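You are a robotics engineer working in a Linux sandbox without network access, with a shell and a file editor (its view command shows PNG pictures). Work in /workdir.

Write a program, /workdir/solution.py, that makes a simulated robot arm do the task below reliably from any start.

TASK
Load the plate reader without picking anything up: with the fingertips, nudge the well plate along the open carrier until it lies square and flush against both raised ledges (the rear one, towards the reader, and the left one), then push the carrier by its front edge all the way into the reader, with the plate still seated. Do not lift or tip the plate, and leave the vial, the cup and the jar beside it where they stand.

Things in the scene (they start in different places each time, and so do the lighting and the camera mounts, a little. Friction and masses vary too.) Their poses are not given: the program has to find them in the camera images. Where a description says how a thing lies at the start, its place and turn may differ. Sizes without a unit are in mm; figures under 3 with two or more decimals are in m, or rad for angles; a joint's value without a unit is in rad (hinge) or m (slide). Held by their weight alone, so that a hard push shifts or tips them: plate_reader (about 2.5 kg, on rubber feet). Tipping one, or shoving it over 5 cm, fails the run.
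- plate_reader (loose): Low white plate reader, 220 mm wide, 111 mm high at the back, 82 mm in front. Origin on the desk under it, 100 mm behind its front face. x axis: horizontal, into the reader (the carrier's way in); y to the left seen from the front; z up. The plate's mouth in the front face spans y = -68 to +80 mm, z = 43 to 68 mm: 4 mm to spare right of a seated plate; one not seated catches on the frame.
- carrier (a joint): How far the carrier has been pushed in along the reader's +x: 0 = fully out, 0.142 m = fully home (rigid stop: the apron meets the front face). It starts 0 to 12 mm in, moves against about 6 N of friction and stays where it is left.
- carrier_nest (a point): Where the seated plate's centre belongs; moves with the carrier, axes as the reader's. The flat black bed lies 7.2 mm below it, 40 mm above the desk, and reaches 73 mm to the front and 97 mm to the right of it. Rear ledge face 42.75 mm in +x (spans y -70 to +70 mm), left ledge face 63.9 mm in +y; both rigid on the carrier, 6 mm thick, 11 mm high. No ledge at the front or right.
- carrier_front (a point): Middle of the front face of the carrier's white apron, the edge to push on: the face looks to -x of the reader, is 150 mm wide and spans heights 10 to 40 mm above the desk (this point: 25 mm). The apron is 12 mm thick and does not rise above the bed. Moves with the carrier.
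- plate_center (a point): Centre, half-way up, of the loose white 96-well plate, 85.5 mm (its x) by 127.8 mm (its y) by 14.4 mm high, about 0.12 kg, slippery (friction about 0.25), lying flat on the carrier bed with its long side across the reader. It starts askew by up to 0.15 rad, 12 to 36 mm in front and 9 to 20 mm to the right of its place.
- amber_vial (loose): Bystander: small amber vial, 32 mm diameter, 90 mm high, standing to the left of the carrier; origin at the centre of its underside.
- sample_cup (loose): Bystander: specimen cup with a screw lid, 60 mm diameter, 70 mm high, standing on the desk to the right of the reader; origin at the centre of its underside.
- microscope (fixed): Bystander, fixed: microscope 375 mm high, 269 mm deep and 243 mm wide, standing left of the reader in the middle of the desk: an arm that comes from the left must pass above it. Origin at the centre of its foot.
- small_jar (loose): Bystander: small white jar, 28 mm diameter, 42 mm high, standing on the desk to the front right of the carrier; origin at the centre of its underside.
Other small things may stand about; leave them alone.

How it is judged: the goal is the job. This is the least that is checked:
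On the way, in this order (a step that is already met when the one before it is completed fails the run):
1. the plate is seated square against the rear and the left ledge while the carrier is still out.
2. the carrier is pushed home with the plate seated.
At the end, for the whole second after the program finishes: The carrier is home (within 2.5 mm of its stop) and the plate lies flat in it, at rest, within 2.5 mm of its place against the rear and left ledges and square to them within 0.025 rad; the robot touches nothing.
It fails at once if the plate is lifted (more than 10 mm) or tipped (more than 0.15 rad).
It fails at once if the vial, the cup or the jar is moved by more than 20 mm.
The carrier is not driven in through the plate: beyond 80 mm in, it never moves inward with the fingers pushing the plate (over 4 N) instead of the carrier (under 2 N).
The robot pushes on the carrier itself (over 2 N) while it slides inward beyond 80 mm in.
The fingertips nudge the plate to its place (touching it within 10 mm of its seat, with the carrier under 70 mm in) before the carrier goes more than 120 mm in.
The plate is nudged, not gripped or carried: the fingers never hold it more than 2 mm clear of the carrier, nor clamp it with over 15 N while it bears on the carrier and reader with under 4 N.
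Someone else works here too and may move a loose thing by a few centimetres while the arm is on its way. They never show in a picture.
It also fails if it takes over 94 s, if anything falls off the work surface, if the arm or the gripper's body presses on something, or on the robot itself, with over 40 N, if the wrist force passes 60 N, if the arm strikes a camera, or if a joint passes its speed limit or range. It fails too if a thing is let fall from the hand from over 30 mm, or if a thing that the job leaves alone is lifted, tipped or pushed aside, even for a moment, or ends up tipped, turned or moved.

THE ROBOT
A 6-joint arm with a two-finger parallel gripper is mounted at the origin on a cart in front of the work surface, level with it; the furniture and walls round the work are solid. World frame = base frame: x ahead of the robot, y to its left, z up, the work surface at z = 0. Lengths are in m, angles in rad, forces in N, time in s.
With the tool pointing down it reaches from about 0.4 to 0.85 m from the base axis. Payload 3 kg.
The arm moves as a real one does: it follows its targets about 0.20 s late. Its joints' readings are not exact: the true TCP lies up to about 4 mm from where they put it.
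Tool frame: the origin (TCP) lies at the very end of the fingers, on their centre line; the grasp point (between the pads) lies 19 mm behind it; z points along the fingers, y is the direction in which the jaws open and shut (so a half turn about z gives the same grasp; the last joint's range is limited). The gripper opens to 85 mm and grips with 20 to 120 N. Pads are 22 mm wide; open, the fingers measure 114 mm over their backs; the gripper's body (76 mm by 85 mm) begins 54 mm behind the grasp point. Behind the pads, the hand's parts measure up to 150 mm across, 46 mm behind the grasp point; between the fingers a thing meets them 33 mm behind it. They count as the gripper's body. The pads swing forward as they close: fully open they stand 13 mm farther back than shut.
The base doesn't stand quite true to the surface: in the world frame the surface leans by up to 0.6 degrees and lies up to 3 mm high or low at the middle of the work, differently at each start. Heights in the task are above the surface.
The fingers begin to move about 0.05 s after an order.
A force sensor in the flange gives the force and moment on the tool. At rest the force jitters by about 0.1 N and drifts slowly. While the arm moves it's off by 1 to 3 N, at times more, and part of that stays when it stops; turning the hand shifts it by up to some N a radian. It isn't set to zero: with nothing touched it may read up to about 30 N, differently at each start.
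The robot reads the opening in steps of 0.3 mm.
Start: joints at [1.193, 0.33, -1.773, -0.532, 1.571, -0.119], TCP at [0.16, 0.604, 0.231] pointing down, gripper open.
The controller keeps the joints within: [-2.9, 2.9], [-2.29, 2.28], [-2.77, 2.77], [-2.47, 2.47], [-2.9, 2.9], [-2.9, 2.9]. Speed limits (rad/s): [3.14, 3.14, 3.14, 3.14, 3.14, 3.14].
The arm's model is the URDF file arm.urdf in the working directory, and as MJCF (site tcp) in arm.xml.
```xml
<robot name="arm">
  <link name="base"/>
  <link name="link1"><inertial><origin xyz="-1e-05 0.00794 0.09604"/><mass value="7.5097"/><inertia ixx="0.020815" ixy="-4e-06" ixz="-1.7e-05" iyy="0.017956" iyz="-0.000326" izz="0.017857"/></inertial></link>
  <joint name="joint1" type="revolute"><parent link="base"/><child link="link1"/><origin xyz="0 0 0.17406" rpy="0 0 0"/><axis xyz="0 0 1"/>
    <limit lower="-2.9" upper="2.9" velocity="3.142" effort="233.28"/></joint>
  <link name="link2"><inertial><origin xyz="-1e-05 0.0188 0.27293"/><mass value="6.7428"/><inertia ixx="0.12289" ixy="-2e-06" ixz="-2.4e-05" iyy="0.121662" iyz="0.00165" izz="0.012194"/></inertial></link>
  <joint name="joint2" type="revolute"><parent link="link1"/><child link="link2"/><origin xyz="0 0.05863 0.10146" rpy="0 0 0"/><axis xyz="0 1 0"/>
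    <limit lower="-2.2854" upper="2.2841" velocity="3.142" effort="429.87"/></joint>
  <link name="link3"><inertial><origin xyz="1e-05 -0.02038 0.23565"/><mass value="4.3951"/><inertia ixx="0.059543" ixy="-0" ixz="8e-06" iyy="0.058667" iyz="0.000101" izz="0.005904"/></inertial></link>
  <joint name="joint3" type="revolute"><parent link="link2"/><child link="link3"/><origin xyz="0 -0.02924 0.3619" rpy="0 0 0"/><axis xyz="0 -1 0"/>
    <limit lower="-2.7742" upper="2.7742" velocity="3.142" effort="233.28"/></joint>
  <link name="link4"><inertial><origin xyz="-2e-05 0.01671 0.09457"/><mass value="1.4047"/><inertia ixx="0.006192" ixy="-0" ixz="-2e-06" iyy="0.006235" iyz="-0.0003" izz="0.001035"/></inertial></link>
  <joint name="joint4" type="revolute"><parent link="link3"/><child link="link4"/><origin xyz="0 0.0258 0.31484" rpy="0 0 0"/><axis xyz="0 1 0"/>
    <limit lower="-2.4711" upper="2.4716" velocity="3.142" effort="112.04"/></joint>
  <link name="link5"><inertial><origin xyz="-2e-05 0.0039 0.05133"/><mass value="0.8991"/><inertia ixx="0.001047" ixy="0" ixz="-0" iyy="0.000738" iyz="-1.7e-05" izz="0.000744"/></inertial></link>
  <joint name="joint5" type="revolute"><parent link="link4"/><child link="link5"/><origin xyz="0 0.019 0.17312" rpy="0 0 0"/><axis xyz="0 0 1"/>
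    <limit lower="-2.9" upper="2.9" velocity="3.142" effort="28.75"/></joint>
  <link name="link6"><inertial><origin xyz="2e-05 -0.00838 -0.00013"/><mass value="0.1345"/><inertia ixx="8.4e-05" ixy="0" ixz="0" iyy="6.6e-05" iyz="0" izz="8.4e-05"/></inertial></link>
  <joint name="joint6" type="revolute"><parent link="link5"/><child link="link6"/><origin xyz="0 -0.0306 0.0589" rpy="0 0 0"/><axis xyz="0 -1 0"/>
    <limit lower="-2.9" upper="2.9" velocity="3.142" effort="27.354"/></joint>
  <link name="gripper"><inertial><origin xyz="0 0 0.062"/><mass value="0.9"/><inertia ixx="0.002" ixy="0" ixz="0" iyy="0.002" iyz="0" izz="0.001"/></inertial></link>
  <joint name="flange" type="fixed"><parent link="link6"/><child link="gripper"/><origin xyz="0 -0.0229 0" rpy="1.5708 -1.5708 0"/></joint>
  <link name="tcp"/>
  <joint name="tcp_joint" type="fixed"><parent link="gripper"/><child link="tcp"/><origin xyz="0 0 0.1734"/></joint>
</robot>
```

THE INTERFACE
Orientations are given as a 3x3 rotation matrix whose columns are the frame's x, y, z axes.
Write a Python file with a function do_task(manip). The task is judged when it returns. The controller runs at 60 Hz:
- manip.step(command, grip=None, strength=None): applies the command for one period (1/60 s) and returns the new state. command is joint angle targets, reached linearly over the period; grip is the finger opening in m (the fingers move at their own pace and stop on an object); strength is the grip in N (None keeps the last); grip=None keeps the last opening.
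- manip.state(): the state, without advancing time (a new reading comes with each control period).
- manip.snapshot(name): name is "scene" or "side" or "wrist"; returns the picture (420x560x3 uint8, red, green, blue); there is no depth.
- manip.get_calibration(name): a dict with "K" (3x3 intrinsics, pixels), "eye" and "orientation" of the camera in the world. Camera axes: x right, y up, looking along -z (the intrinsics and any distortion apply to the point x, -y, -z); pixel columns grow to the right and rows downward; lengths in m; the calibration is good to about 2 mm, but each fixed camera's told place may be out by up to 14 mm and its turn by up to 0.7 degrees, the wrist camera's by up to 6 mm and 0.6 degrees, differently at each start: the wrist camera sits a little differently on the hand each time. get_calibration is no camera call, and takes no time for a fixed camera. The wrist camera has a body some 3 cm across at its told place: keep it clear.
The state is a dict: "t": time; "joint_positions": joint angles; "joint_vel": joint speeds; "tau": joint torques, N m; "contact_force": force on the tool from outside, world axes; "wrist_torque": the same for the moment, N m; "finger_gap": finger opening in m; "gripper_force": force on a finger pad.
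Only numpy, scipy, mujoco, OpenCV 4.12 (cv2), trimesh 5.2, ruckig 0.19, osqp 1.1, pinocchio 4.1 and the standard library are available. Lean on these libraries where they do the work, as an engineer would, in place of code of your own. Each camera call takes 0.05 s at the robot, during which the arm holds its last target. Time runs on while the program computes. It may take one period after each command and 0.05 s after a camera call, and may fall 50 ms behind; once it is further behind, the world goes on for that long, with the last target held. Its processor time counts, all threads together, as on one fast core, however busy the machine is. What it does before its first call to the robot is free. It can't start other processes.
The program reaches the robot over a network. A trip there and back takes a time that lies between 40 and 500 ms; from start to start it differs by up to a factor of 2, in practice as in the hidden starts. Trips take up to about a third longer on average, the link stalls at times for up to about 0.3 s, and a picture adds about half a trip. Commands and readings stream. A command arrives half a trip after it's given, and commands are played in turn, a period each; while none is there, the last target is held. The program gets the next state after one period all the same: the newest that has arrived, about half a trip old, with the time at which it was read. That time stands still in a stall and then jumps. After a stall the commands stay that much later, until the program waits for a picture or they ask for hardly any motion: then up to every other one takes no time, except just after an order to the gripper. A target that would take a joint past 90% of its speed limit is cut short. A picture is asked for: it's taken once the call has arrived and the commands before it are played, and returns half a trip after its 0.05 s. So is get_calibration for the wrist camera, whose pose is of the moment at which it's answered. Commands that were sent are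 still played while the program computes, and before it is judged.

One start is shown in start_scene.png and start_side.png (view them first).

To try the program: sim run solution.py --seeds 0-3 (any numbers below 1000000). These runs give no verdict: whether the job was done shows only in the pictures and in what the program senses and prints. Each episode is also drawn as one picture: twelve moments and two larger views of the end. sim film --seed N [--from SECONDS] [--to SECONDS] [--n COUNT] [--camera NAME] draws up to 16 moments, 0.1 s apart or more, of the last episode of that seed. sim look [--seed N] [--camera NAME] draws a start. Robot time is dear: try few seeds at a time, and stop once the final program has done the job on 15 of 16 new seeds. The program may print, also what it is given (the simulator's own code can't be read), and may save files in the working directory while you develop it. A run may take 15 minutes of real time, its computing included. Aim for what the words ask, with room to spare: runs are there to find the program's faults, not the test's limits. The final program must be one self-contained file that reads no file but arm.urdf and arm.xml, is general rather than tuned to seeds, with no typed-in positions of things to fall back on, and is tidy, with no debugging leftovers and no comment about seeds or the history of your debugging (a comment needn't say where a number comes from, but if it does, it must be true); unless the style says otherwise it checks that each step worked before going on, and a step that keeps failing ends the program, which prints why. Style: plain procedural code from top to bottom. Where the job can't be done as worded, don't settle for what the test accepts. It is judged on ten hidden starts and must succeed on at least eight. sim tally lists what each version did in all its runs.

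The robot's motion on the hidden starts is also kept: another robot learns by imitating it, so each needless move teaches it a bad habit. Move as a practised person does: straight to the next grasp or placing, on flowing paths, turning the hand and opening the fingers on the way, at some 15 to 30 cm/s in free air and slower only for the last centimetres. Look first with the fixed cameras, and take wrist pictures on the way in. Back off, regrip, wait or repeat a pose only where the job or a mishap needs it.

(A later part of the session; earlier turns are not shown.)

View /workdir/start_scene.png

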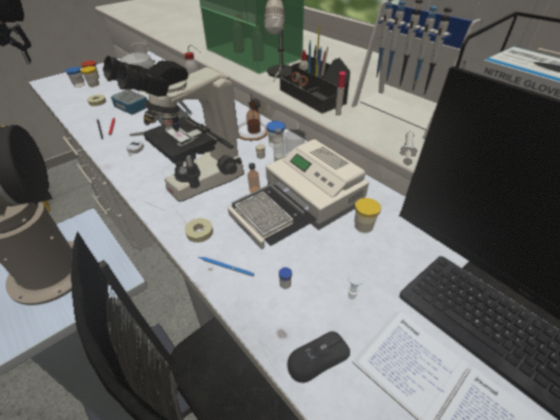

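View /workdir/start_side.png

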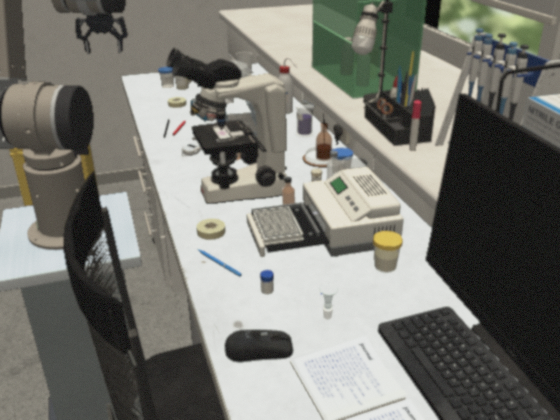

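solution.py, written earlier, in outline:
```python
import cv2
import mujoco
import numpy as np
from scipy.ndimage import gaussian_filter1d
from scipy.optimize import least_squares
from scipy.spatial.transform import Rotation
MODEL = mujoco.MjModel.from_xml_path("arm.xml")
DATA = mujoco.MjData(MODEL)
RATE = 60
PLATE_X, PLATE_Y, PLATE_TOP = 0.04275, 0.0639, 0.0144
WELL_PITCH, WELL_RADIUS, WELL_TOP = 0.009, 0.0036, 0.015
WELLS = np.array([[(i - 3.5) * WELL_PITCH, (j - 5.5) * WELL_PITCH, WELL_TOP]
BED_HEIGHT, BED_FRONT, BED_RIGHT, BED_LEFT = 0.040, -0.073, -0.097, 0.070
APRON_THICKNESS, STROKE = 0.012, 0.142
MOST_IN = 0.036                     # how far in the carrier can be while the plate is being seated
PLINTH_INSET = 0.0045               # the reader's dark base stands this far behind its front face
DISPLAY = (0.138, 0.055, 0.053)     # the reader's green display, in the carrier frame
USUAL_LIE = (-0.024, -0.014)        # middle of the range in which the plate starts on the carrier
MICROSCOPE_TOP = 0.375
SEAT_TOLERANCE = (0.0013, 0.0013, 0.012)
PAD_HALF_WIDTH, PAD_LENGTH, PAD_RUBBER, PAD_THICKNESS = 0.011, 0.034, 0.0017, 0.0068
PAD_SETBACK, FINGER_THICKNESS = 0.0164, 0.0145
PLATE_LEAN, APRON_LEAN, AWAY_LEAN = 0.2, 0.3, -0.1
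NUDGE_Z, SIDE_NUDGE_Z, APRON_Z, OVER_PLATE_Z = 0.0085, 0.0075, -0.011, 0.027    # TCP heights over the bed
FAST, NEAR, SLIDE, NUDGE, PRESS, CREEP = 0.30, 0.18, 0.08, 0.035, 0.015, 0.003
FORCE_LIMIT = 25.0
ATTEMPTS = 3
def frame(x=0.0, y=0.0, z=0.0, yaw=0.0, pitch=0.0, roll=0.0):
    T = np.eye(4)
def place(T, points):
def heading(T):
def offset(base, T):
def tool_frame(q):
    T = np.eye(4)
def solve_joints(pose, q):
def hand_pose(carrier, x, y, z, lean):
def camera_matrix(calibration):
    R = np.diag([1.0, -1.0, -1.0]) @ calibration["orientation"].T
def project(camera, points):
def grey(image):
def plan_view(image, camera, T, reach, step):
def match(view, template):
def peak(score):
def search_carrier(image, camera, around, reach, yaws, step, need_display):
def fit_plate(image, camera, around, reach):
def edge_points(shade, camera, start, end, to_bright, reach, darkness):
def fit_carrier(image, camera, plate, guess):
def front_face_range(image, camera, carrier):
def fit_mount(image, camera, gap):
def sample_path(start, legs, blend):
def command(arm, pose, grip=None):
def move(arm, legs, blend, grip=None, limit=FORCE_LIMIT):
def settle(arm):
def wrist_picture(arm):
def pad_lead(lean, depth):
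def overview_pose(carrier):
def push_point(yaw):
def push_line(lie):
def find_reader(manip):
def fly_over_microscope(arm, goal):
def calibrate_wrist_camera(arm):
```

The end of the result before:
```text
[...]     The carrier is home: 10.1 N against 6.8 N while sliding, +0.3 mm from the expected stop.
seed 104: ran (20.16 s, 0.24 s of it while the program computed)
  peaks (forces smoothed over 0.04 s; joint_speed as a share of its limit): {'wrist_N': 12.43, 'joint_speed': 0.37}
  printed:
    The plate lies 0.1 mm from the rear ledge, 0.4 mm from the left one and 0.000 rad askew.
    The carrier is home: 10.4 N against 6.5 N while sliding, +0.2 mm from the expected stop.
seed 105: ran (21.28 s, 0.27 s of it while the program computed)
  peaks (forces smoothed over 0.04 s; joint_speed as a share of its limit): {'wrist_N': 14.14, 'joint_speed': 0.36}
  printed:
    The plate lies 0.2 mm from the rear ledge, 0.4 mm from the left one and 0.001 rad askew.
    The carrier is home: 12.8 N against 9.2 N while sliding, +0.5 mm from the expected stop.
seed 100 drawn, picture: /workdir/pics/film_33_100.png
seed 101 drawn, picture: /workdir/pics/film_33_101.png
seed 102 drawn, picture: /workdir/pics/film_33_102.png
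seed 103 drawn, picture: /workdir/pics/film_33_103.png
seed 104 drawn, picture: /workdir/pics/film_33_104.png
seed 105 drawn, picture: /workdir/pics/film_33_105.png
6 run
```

```bash
cd /workdir; sim run solution.py --seeds 106-110; sim film --seed 103 --from 9.5 --to 19.5 --n 12 --camera wrist; cat > m.py <<'E'
import cv2,glob,sys,numpy as np
t=[]
for s in range(int(sys.argv[1]),int(sys.argv[2])+1):
    f=sorted(glob.glob(f'pics/film_*_{s}.png'))[-1];im=cv2.imread(f);a=np.hstack([im[675:935,:600],im[760:1020,780:1080]]).copy();cv2.putText(a,str(s),(250,240),0,.8,(0,0,255),2);t.append(a)
t+=[t[0]*0]*(len(t)%2)
cv2.imwrite('a.png',np.vstack([np.hstack(t[i:i+2]) for i in range(0,len(t),2)]))
E
python m.py 100 110; cp $(ls -t pics/part_103* | head -1) b.png
```

View /workdir/a.png

View /workdir/b.png

```text
seed 106: ran (20.92 s, 0.24 s of it while the program computed)
  peaks (forces smoothed over 0.04 s; joint_speed as a share of its limit): {'wrist_N': 14.64, 'joint_speed': 0.38}
  printed:
    The plate lies 0.2 mm from the rear ledge, 0.4 mm from the left one and 0.000 rad askew.
    The carrier is home: 10.5 N against 6.9 N while sliding, -0.3 mm from the expected stop.
seed 107: ran (20.99 s, 0.28 s of it while the program computed)
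  peaks (forces smoothed over 0.04 s; joint_speed as a share of its limit): {'wrist_N': 14.12, 'joint_speed': 0.37}
  printed:
    The plate lies 0.3 mm from the rear ledge, 0.4 mm from the left one and 0.001 rad askew.
    The carrier is home: 10.1 N against 7.0 N while sliding, -0.5 mm from the expected stop.
seed 108: ran (21.97 s, 0.19 s of it while the program computed)
  peaks (forces smoothed over 0.04 s; joint_speed as a share of its limit): {'wrist_N': 12.68, 'joint_speed': 0.36}
  printed:
    The plate lies 0.1 mm from the rear ledge, 0.2 mm from the left one and 0.001 rad askew.
    The carrier is home: 10.0 N against 6.9 N while sliding, -0.3 mm from the expected stop.
seed 109: ran (21.96 s, 0.28 s of it while the program computed)
  peaks (forces smoothed over 0.04 s; joint_speed as a share of its limit): {'wrist_N': 12.56, 'joint_speed': 0.35}
  printed:
    The plate lies 0.2 mm from the rear ledge, 0.5 mm from the left one and 0.000 rad askew.
    The carrier is home: 10.8 N against 7.5 N while sliding, +0.6 mm from the expected stop.
seed 110: ran (20.12 s, 0.25 s of it while the program computed)
  peaks (forces smoothed over 0.04 s; joint_speed as a share of its limit): {'wrist_N': 12.88, 'joint_speed': 0.36}
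  printed:
    The plate lies 0.1 mm from the rear ledge, -0.2 mm from the left one and 0.002 rad askew.
    The carrier is home: 10.2 N against 7.5 N while sliding, -0.4 mm from the expected stop.
seed 106 drawn, picture: /workdir/pics/film_38_106.png
seed 107 drawn, picture: /workdir/pics/film_38_107.png
seed 108 drawn, picture: /workdir/pics/film_38_108.png
seed 109 drawn, picture: /workdir/pics/film_38_109.png
seed 110 drawn, picture: /workdir/pics/film_38_110.png
5 run
picture: /workdir/pics/part_1_103.png
ls: cannot access 'pics/part_103*': No such file or directory
cp: missing destination file operand after 'b.png'
Try 'cp --help' for more information.
```

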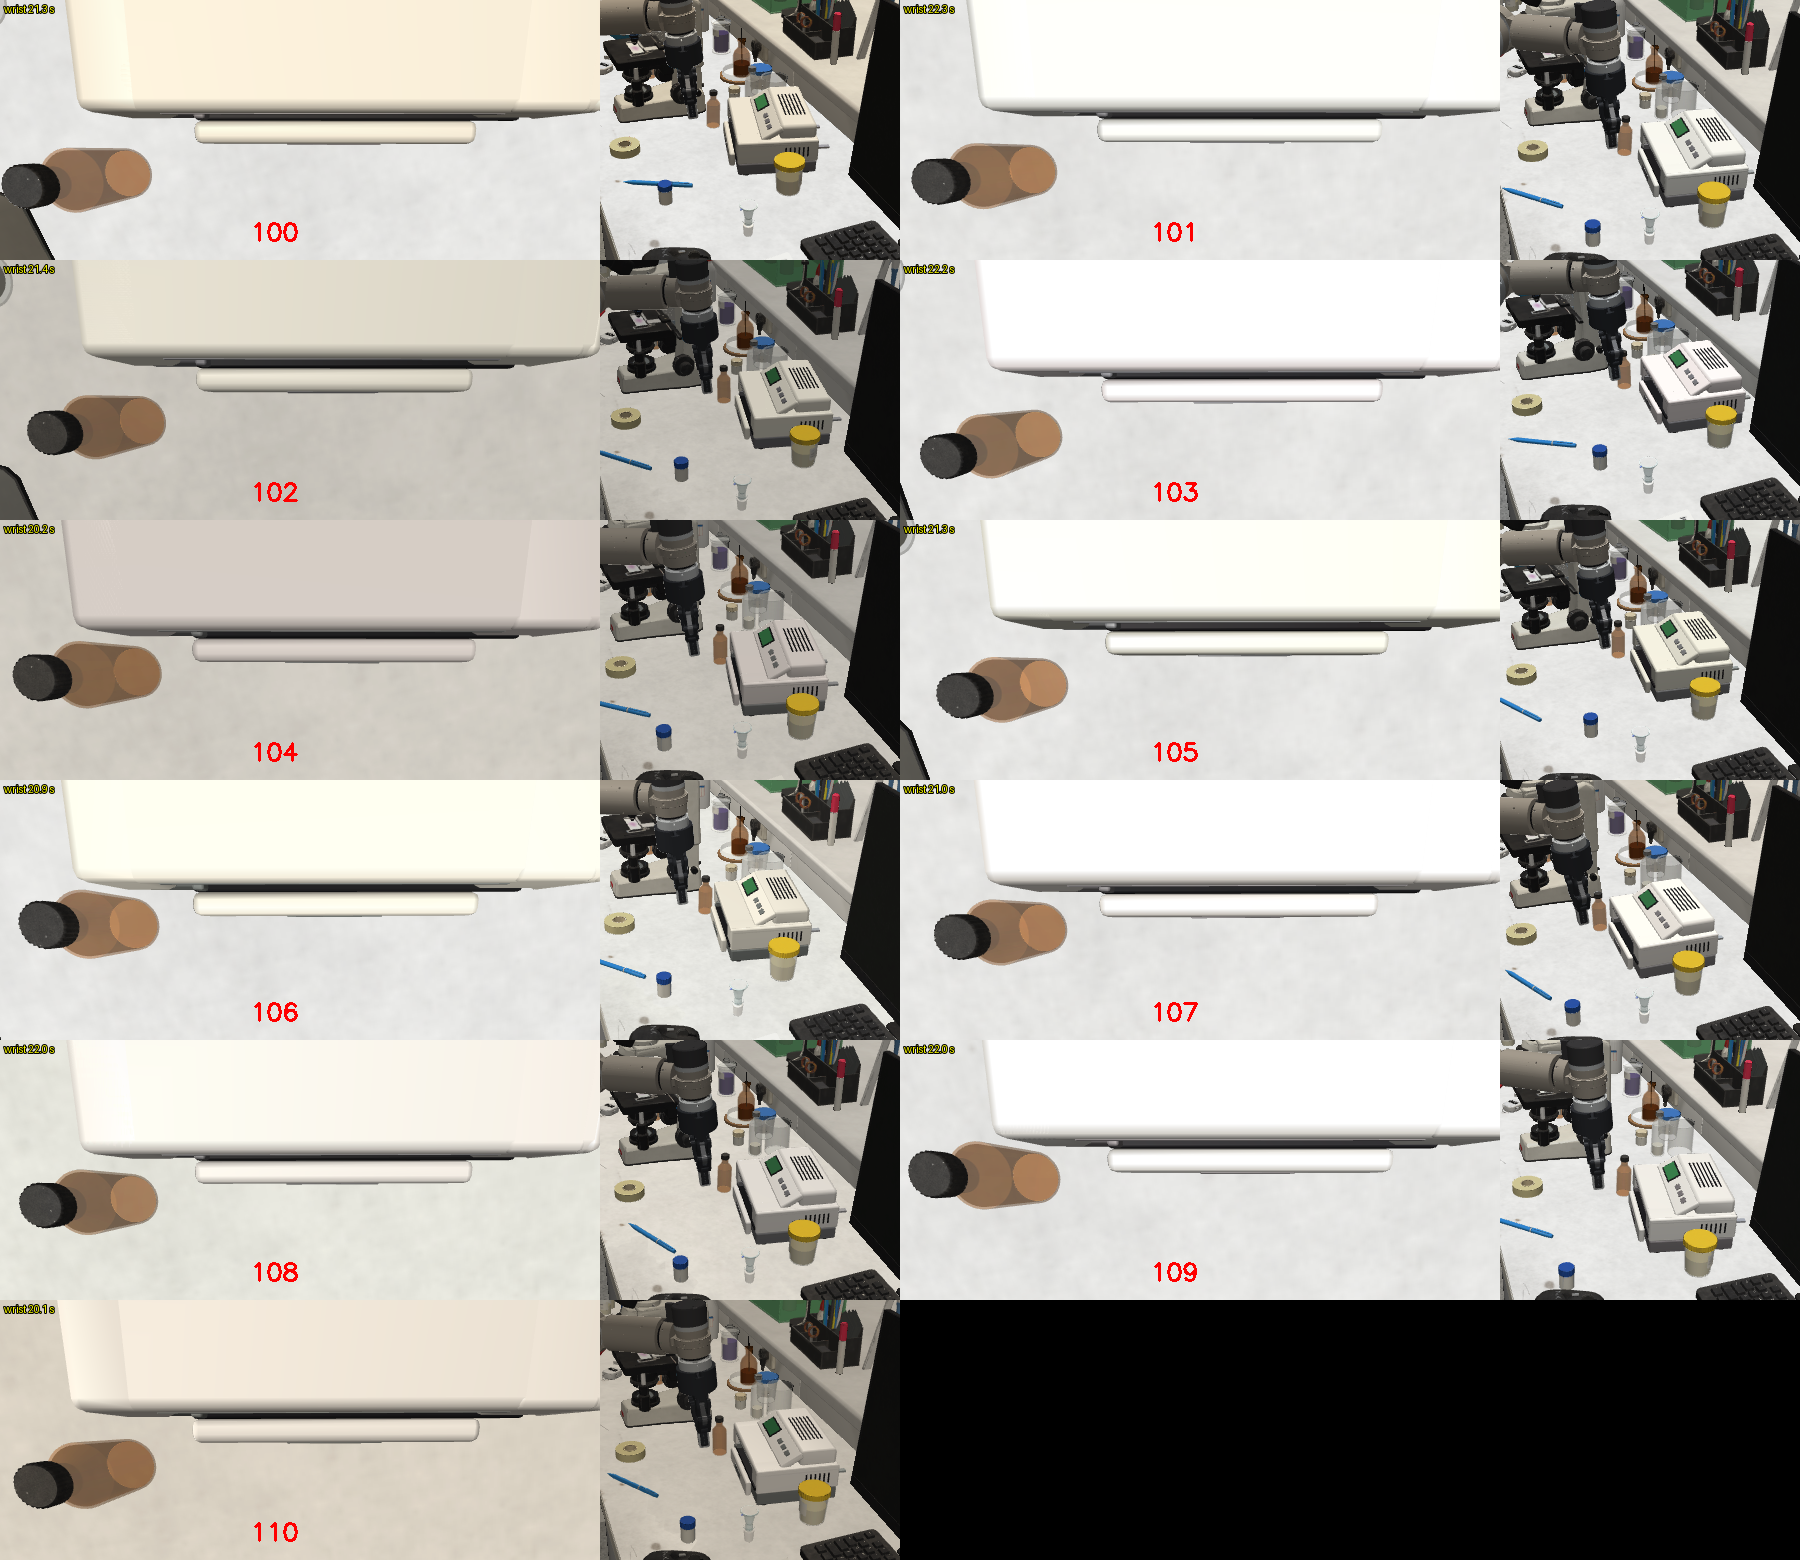

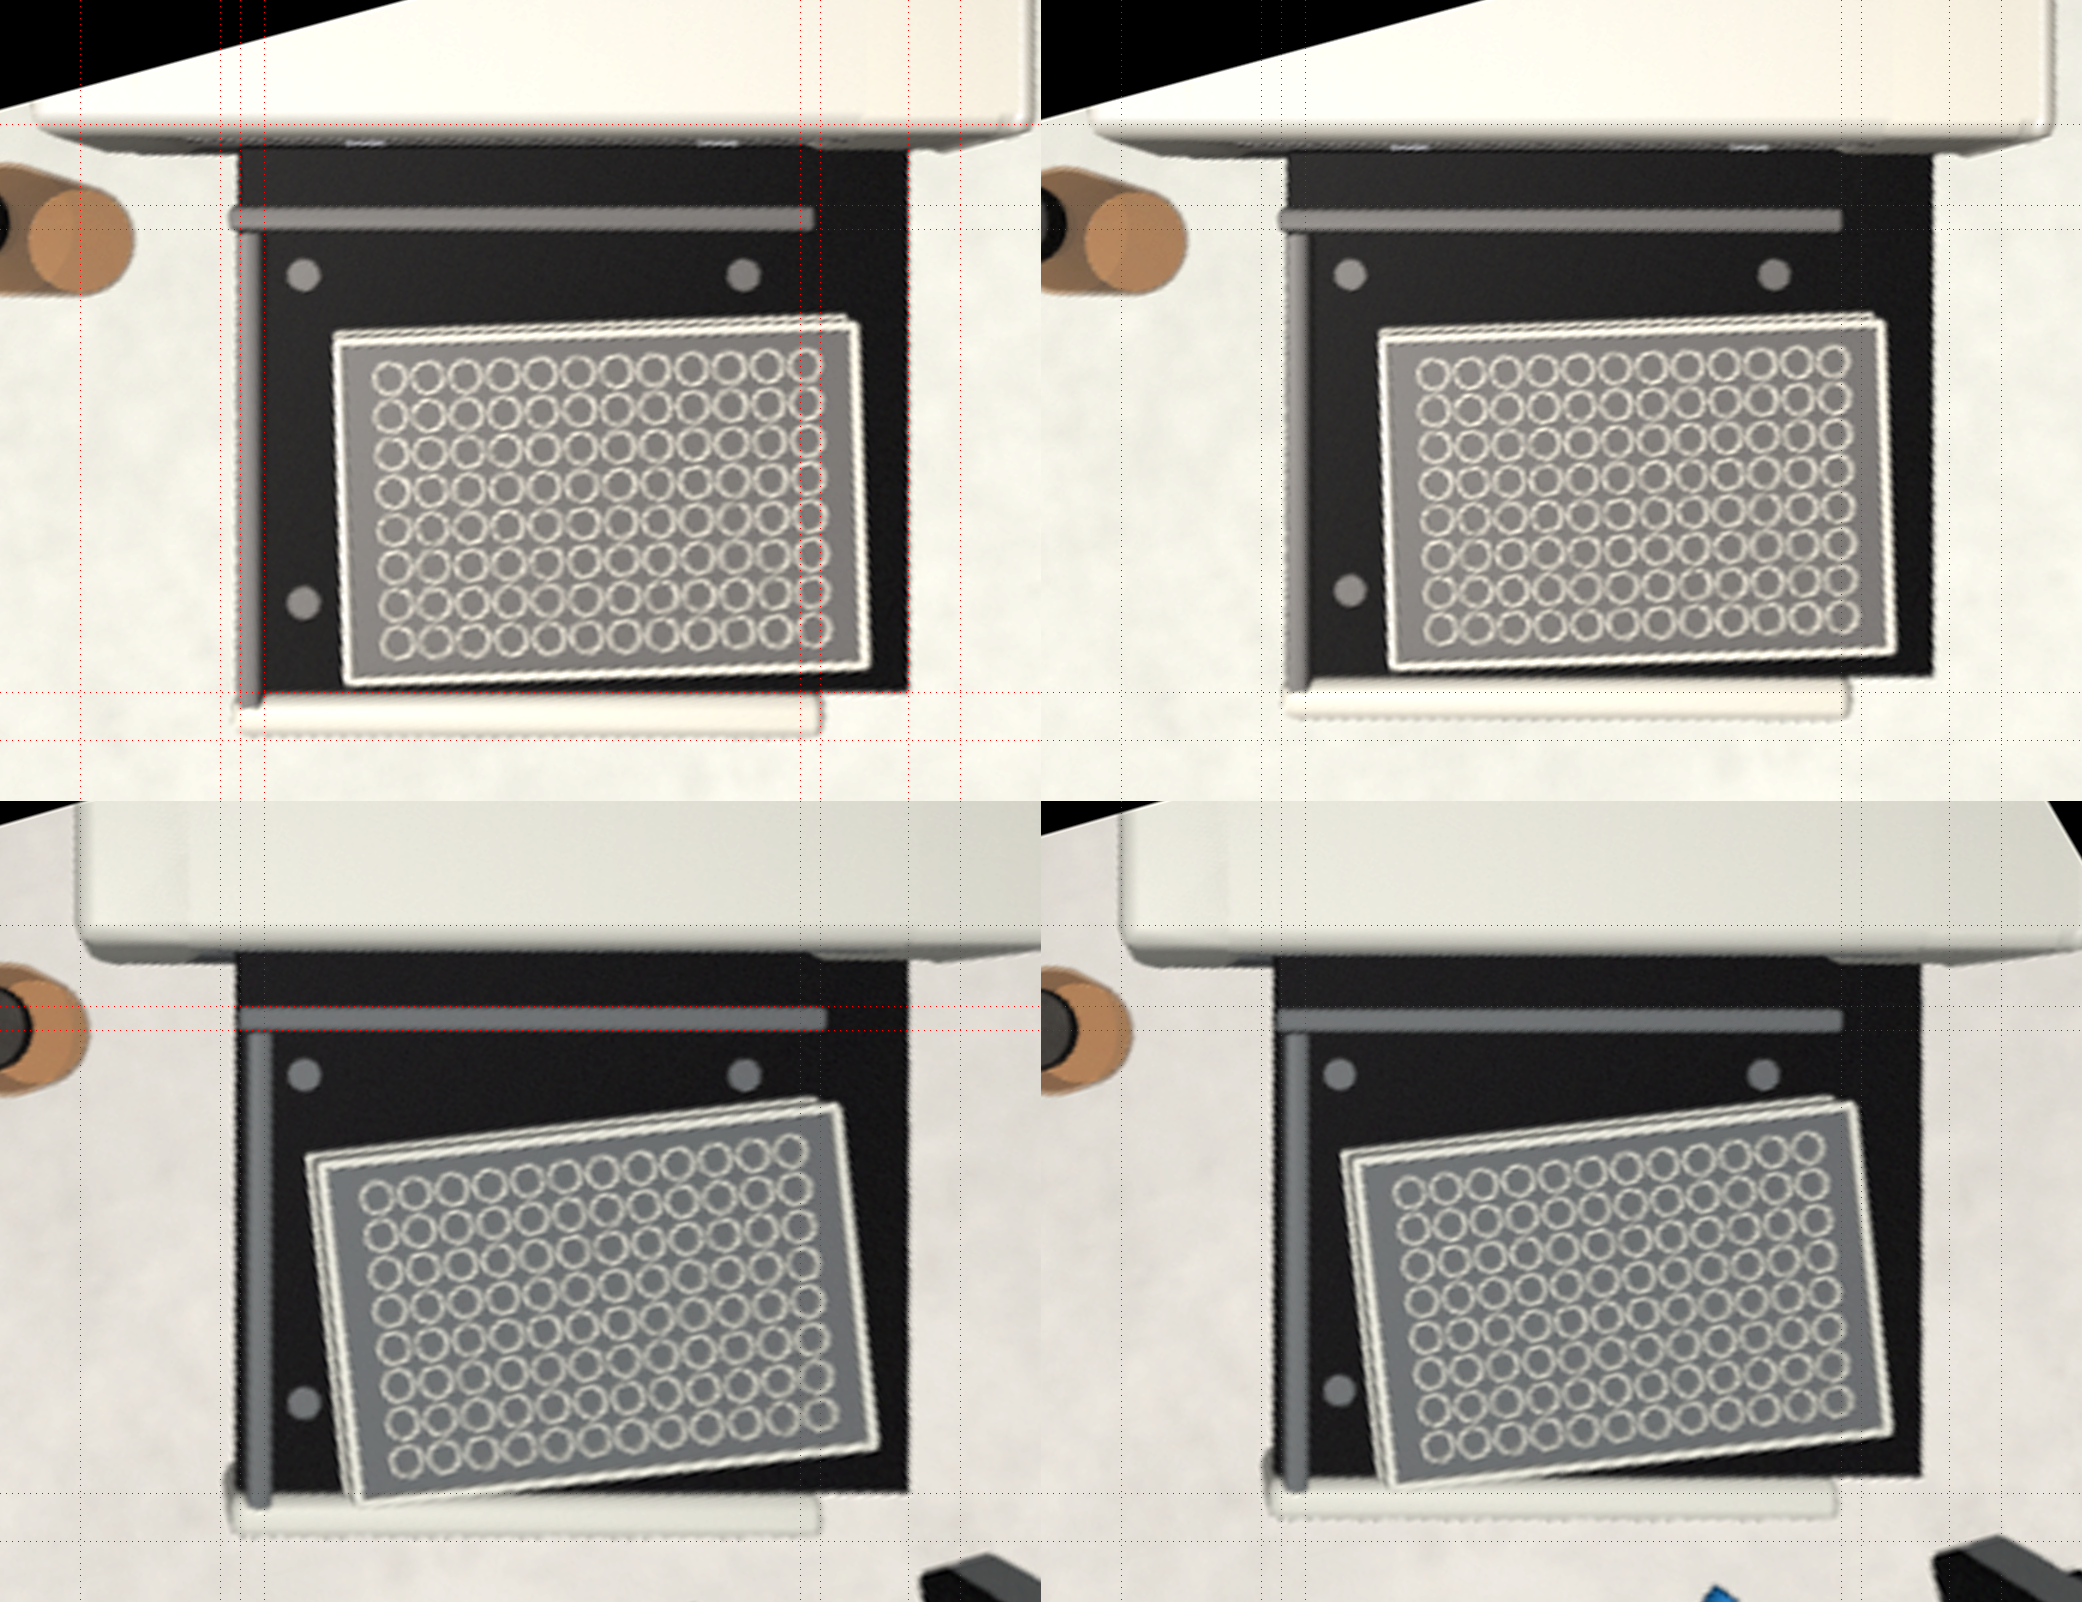

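View /workdir/pics/part_1_103.png

```bash
cd /workdir; sim run solution.py --seeds 111-115; python m.py 111 115; cat > t6.py <<'E'
import pickle,glob
from solution import *
np.set_printoptions(precision=1,suppress=True)
# reader shift: plinth edge before/after, and display centroid in the scene camera
for f in sorted(glob.glob('data/run*'))[6:]:
    L=pickle.load(open(f,'rb'));P=[e for e in L if e[0]=='pic' and e[1]=='scene'];c=[e for e in L if e[0]=='cal' and e[1]=='scene'][0][2];C=[e for e in L if e[0]=='mark' and e[1]=='C'][0][2]
    a,b=[plan_view(grey(p[2]),camera_matrix(c),C@frame(.17,-.02,.062),(.045,.07),.0005) for p in(P[0],P[-1])]
    print(f,peak(match(b,a[20:-20,20:-20]))[1]*.5)
E
python t6.py; sim tally solution.py | tail -8
```

View /workdir/a.png

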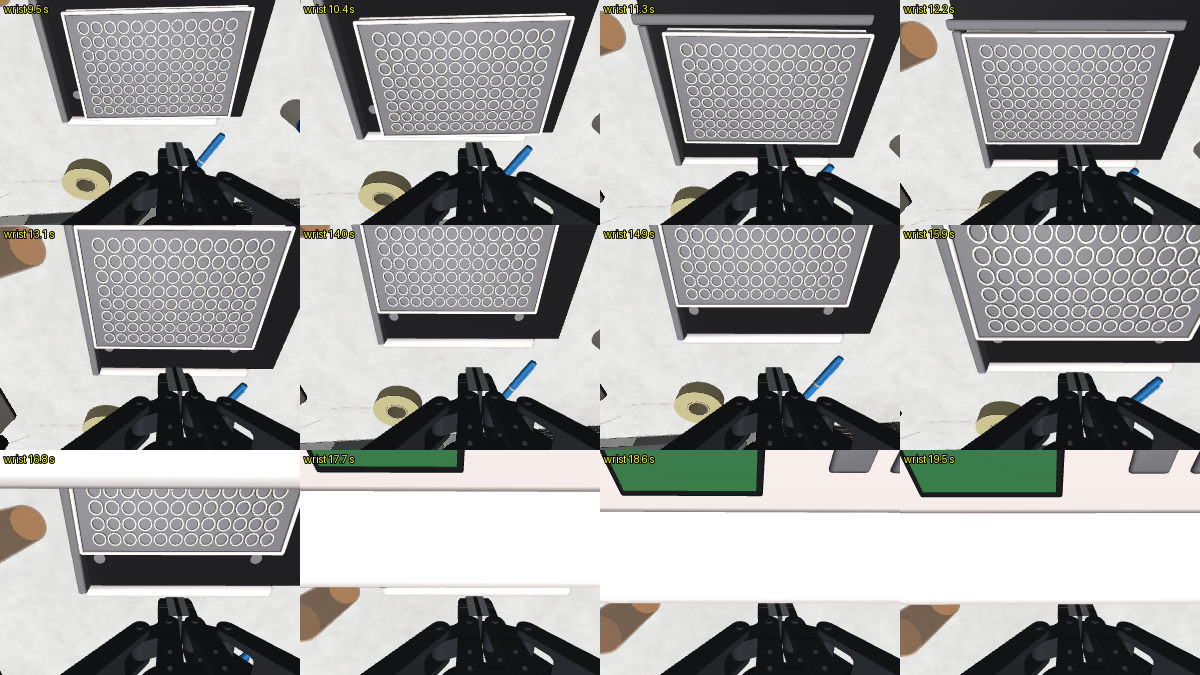

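```text
seed 111: ran (21.86 s, 0.28 s of it while the program computed)
  peaks (forces smoothed over 0.04 s; joint_speed as a share of its limit): {'wrist_N': 12.48, 'joint_speed': 0.37}
  printed:
    The plate lies 0.2 mm from the rear ledge, 0.3 mm from the left one and 0.000 rad askew.
    The carrier is home: 10.5 N against 6.3 N while sliding, -0.1 mm from the expected stop.
seed 112: ran (21.62 s, 0.26 s of it while the program computed)
  peaks (forces smoothed over 0.04 s; joint_speed as a share of its limit): {'wrist_N': 12.69, 'joint_speed': 0.37}
  printed:
    The plate lies 0.3 mm from the rear ledge, 0.2 mm from the left one and 0.000 rad askew.
    The carrier is home: 8.7 N against 5.7 N while sliding, -0.0 mm from the expected stop.
seed 113: ran (20.56 s, 0.27 s of it while the program computed)
  peaks (forces smoothed over 0.04 s; joint_speed as a share of its limit): {'wrist_N': 12.43, 'joint_speed': 0.38}
  printed:
    The plate lies 0.3 mm from the rear ledge, 0.5 mm from the left one and 0.000 rad askew.
    The carrier is home: 11.0 N against 8.4 N while sliding, -0.1 mm from the expected stop.
seed 114: ran (20.62 s, 0.27 s of it while the program computed)
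  peaks (forces smoothed over 0.04 s; joint_speed as a share of its limit): {'wrist_N': 14.42, 'joint_speed': 0.37}
  printed:
    The plate lies 0.2 mm from the rear ledge, 0.5 mm from the left one and 0.000 rad askew.
    The carrier is home: 11.3 N against 7.5 N while sliding, +0.1 mm from the expected stop.
seed 115: ran (21.01 s, 0.31 s of it while the program computed)
  peaks (forces smoothed over 0.04 s; joint_speed as a share of its limit): {'wrist_N': 11.84, 'joint_speed': 0.36}
  printed:
    The plate lies 0.3 mm from the rear ledge, 0.3 mm from the left one and 0.000 rad askew.
    The carrier is home: 12.2 N against 8.9 N while sliding, +1.0 mm from the expected stop.
seed 111 drawn, picture: /workdir/pics/film_43_111.png
seed 112 drawn, picture: /workdir/pics/film_43_112.png
seed 113 drawn, picture: /workdir/pics/film_43_113.png
seed 114 drawn, picture: /workdir/pics/film_43_114.png
seed 115 drawn, picture: /workdir/pics/film_43_115.png
5 run
data/run_1799218440616.pkl [ 2.1 -0.7]
data/run_1799218441679.pkl [ 2.1 -0.7]
data/run_1799218443270.pkl [ 2.1 -0.5]
data/run_1799218448856.pkl [ 2.6 -0.1]
data/run_1799218645999.pkl [1.4 0.4]
data/run_1799218648184.pkl [ 1.4 -0.5]
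data/run_1799218648500.pkl [ 1.9 -0.8]
data/run_1799218649351.pkl [2.3 0. ]
data/run_1799218776707.pkl [9.3 0.9]
data/run_1799218779648.pkl [ 1.  -0.6]
data/run_1799218931170.pkl [ 0.8 -0.4]
data/run_1799218934468.pkl [1. 1.]
version 5, dev.py: 2 runs, on seeds 1-2; peak wrist force 13 N, highest fall 0 mm, largest shift of a thing to be left alone 0 mm
version 6, dev.py: 1 runs, on seeds 3; peak wrist force 14 N, highest fall 0 mm, largest shift of a thing to be left alone 0 mm
version 7, dev.py: 1 runs, on seeds 3; peak wrist force 8 N, highest fall 0 mm, largest shift of a thing to be left alone 0 mm
version 8, dev.py: 4 runs, on seeds 3-6; peak wrist force 18 N, highest fall 0 mm, largest shift of a thing to be left alone 0 mm
version 9, dev.py: 4 runs, on seeds 0-1,6-7; peak wrist force 26 N, highest fall 0 mm, largest shift of a thing to be left alone 0 mm
version 10, dev.py: 2 runs, on seeds 0,8; peak wrist force 24 N, highest fall 0 mm, largest shift of a thing to be left alone 0 mm
version 11, dev.py: 2 runs, on seeds 0,8; peak wrist force 20 N, highest fall 0 mm, largest shift of a thing to be left alone 0 mm
version 12, solution.py as it stands: 16 runs, on seeds 100-115; peak wrist force 19 N, highest fall 0 mm, largest shift of a thing to be left alone 0 mm
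```

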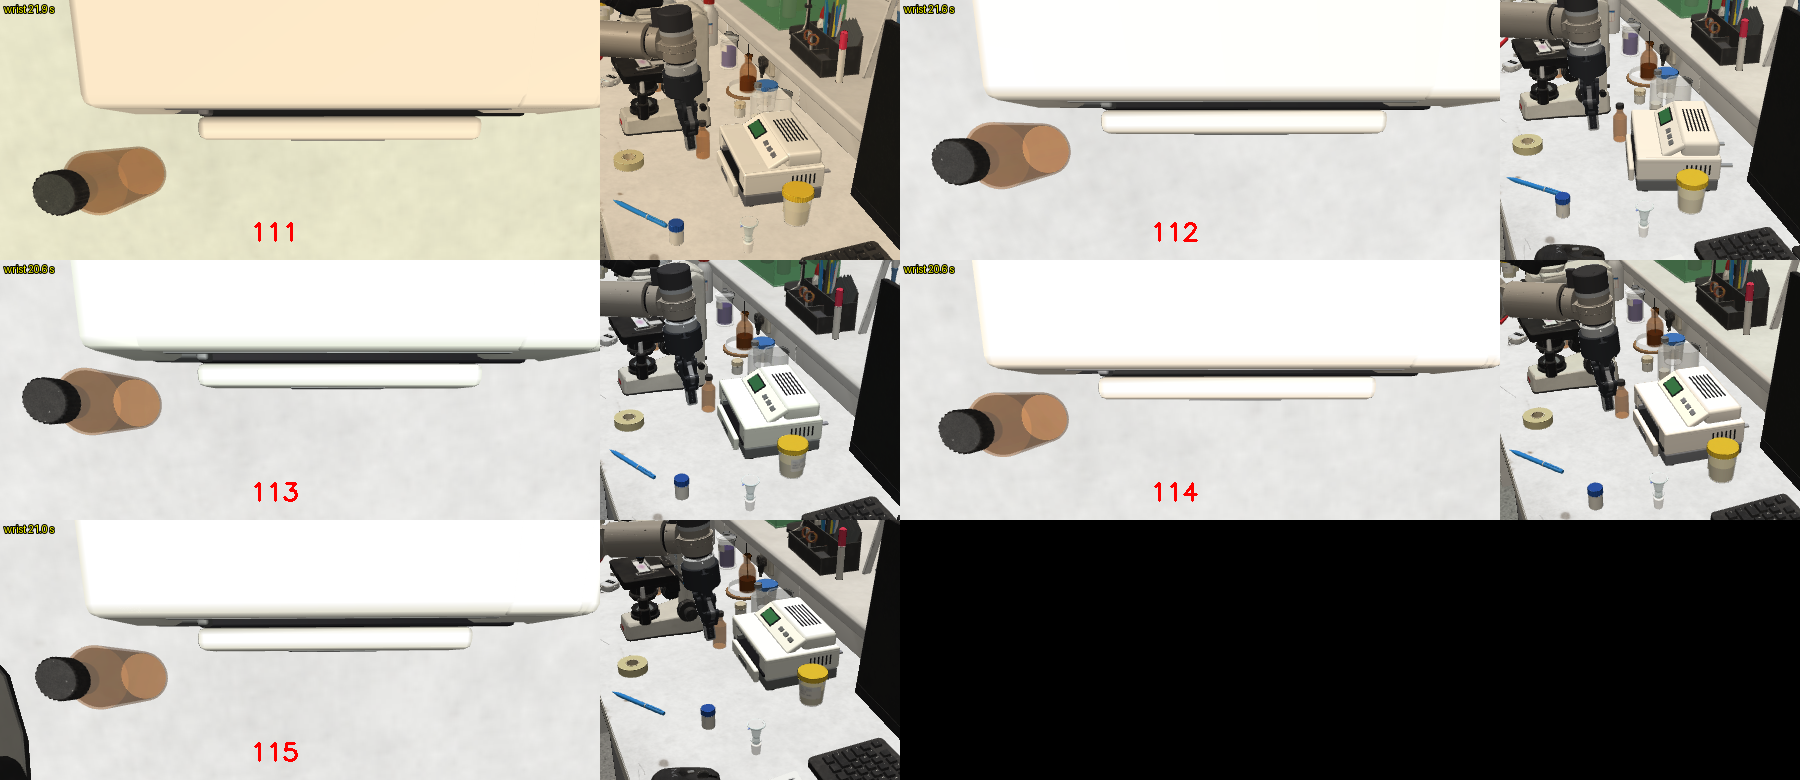

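```bash
cd /workdir; tail -24 solution.py; mkdir -p /tmp/dev && mv clr.py dev.py exp*.py fa.py m.py mot.py probe.py sw.py t*.py u.py v0.py vis.py wrap.py o.txt a.png b.png c.png data /tmp/dev/; rm -rf __pycache__; ls; sim tally solution.py | tail -1
```

```text
    x, _, z = place(to_carrier, arm["pose"][:3])
    move(arm, [(hand_pose(carrier, x - 0.02, 0, z, AWAY_LEAN), SLIDE),
               (hand_pose(carrier, x - 0.06, 0, 0.05, AWAY_LEAN), NEAR)], 0.3, limit=np.inf)
    settle(arm)
    if not felt and (reached < farthest + 0.003 or forces[-1] < 3.0):
        raise RuntimeError("the carrier did not reach its stop")
    print(f"The carrier is home: {forces[-1]:.1f} N against {np.median(forces[-RATE:]):.1f} N while sliding, "
          f"{1000 * (reached - farthest):+.1f} mm from the expected stop.")


def do_task(manip):
    state = manip.state()
    tool = tool_frame(state["joint_positions"])
    arm = {"manip": manip, "q": state["joint_positions"], "zero": state["contact_force"],
           "pose": np.r_[tool[:3, 3], heading(tool), 0.0],
           "mount": camera_matrix(manip.get_calibration("wrist")) @ tool}
    try:
        rough = find_reader(manip)
        fly_over_microscope(arm, overview_pose(rough))
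        picture = calibrate_wrist_camera(arm)
        carrier, face = seat_plate(arm, rough, picture)
        push_home(arm, carrier, face)
    except RuntimeError as reason:
        print(f"Stopped: {reason}.")
arm.urdf
arm.xml
pics
solution.py
start_scene.png
start_side.png
version 12, solution.py as it stands: 16 runs, on seeds 100-115; peak wrist force 19 N, highest fall 0 mm, largest shift of a thing to be left alone 0 mm
```

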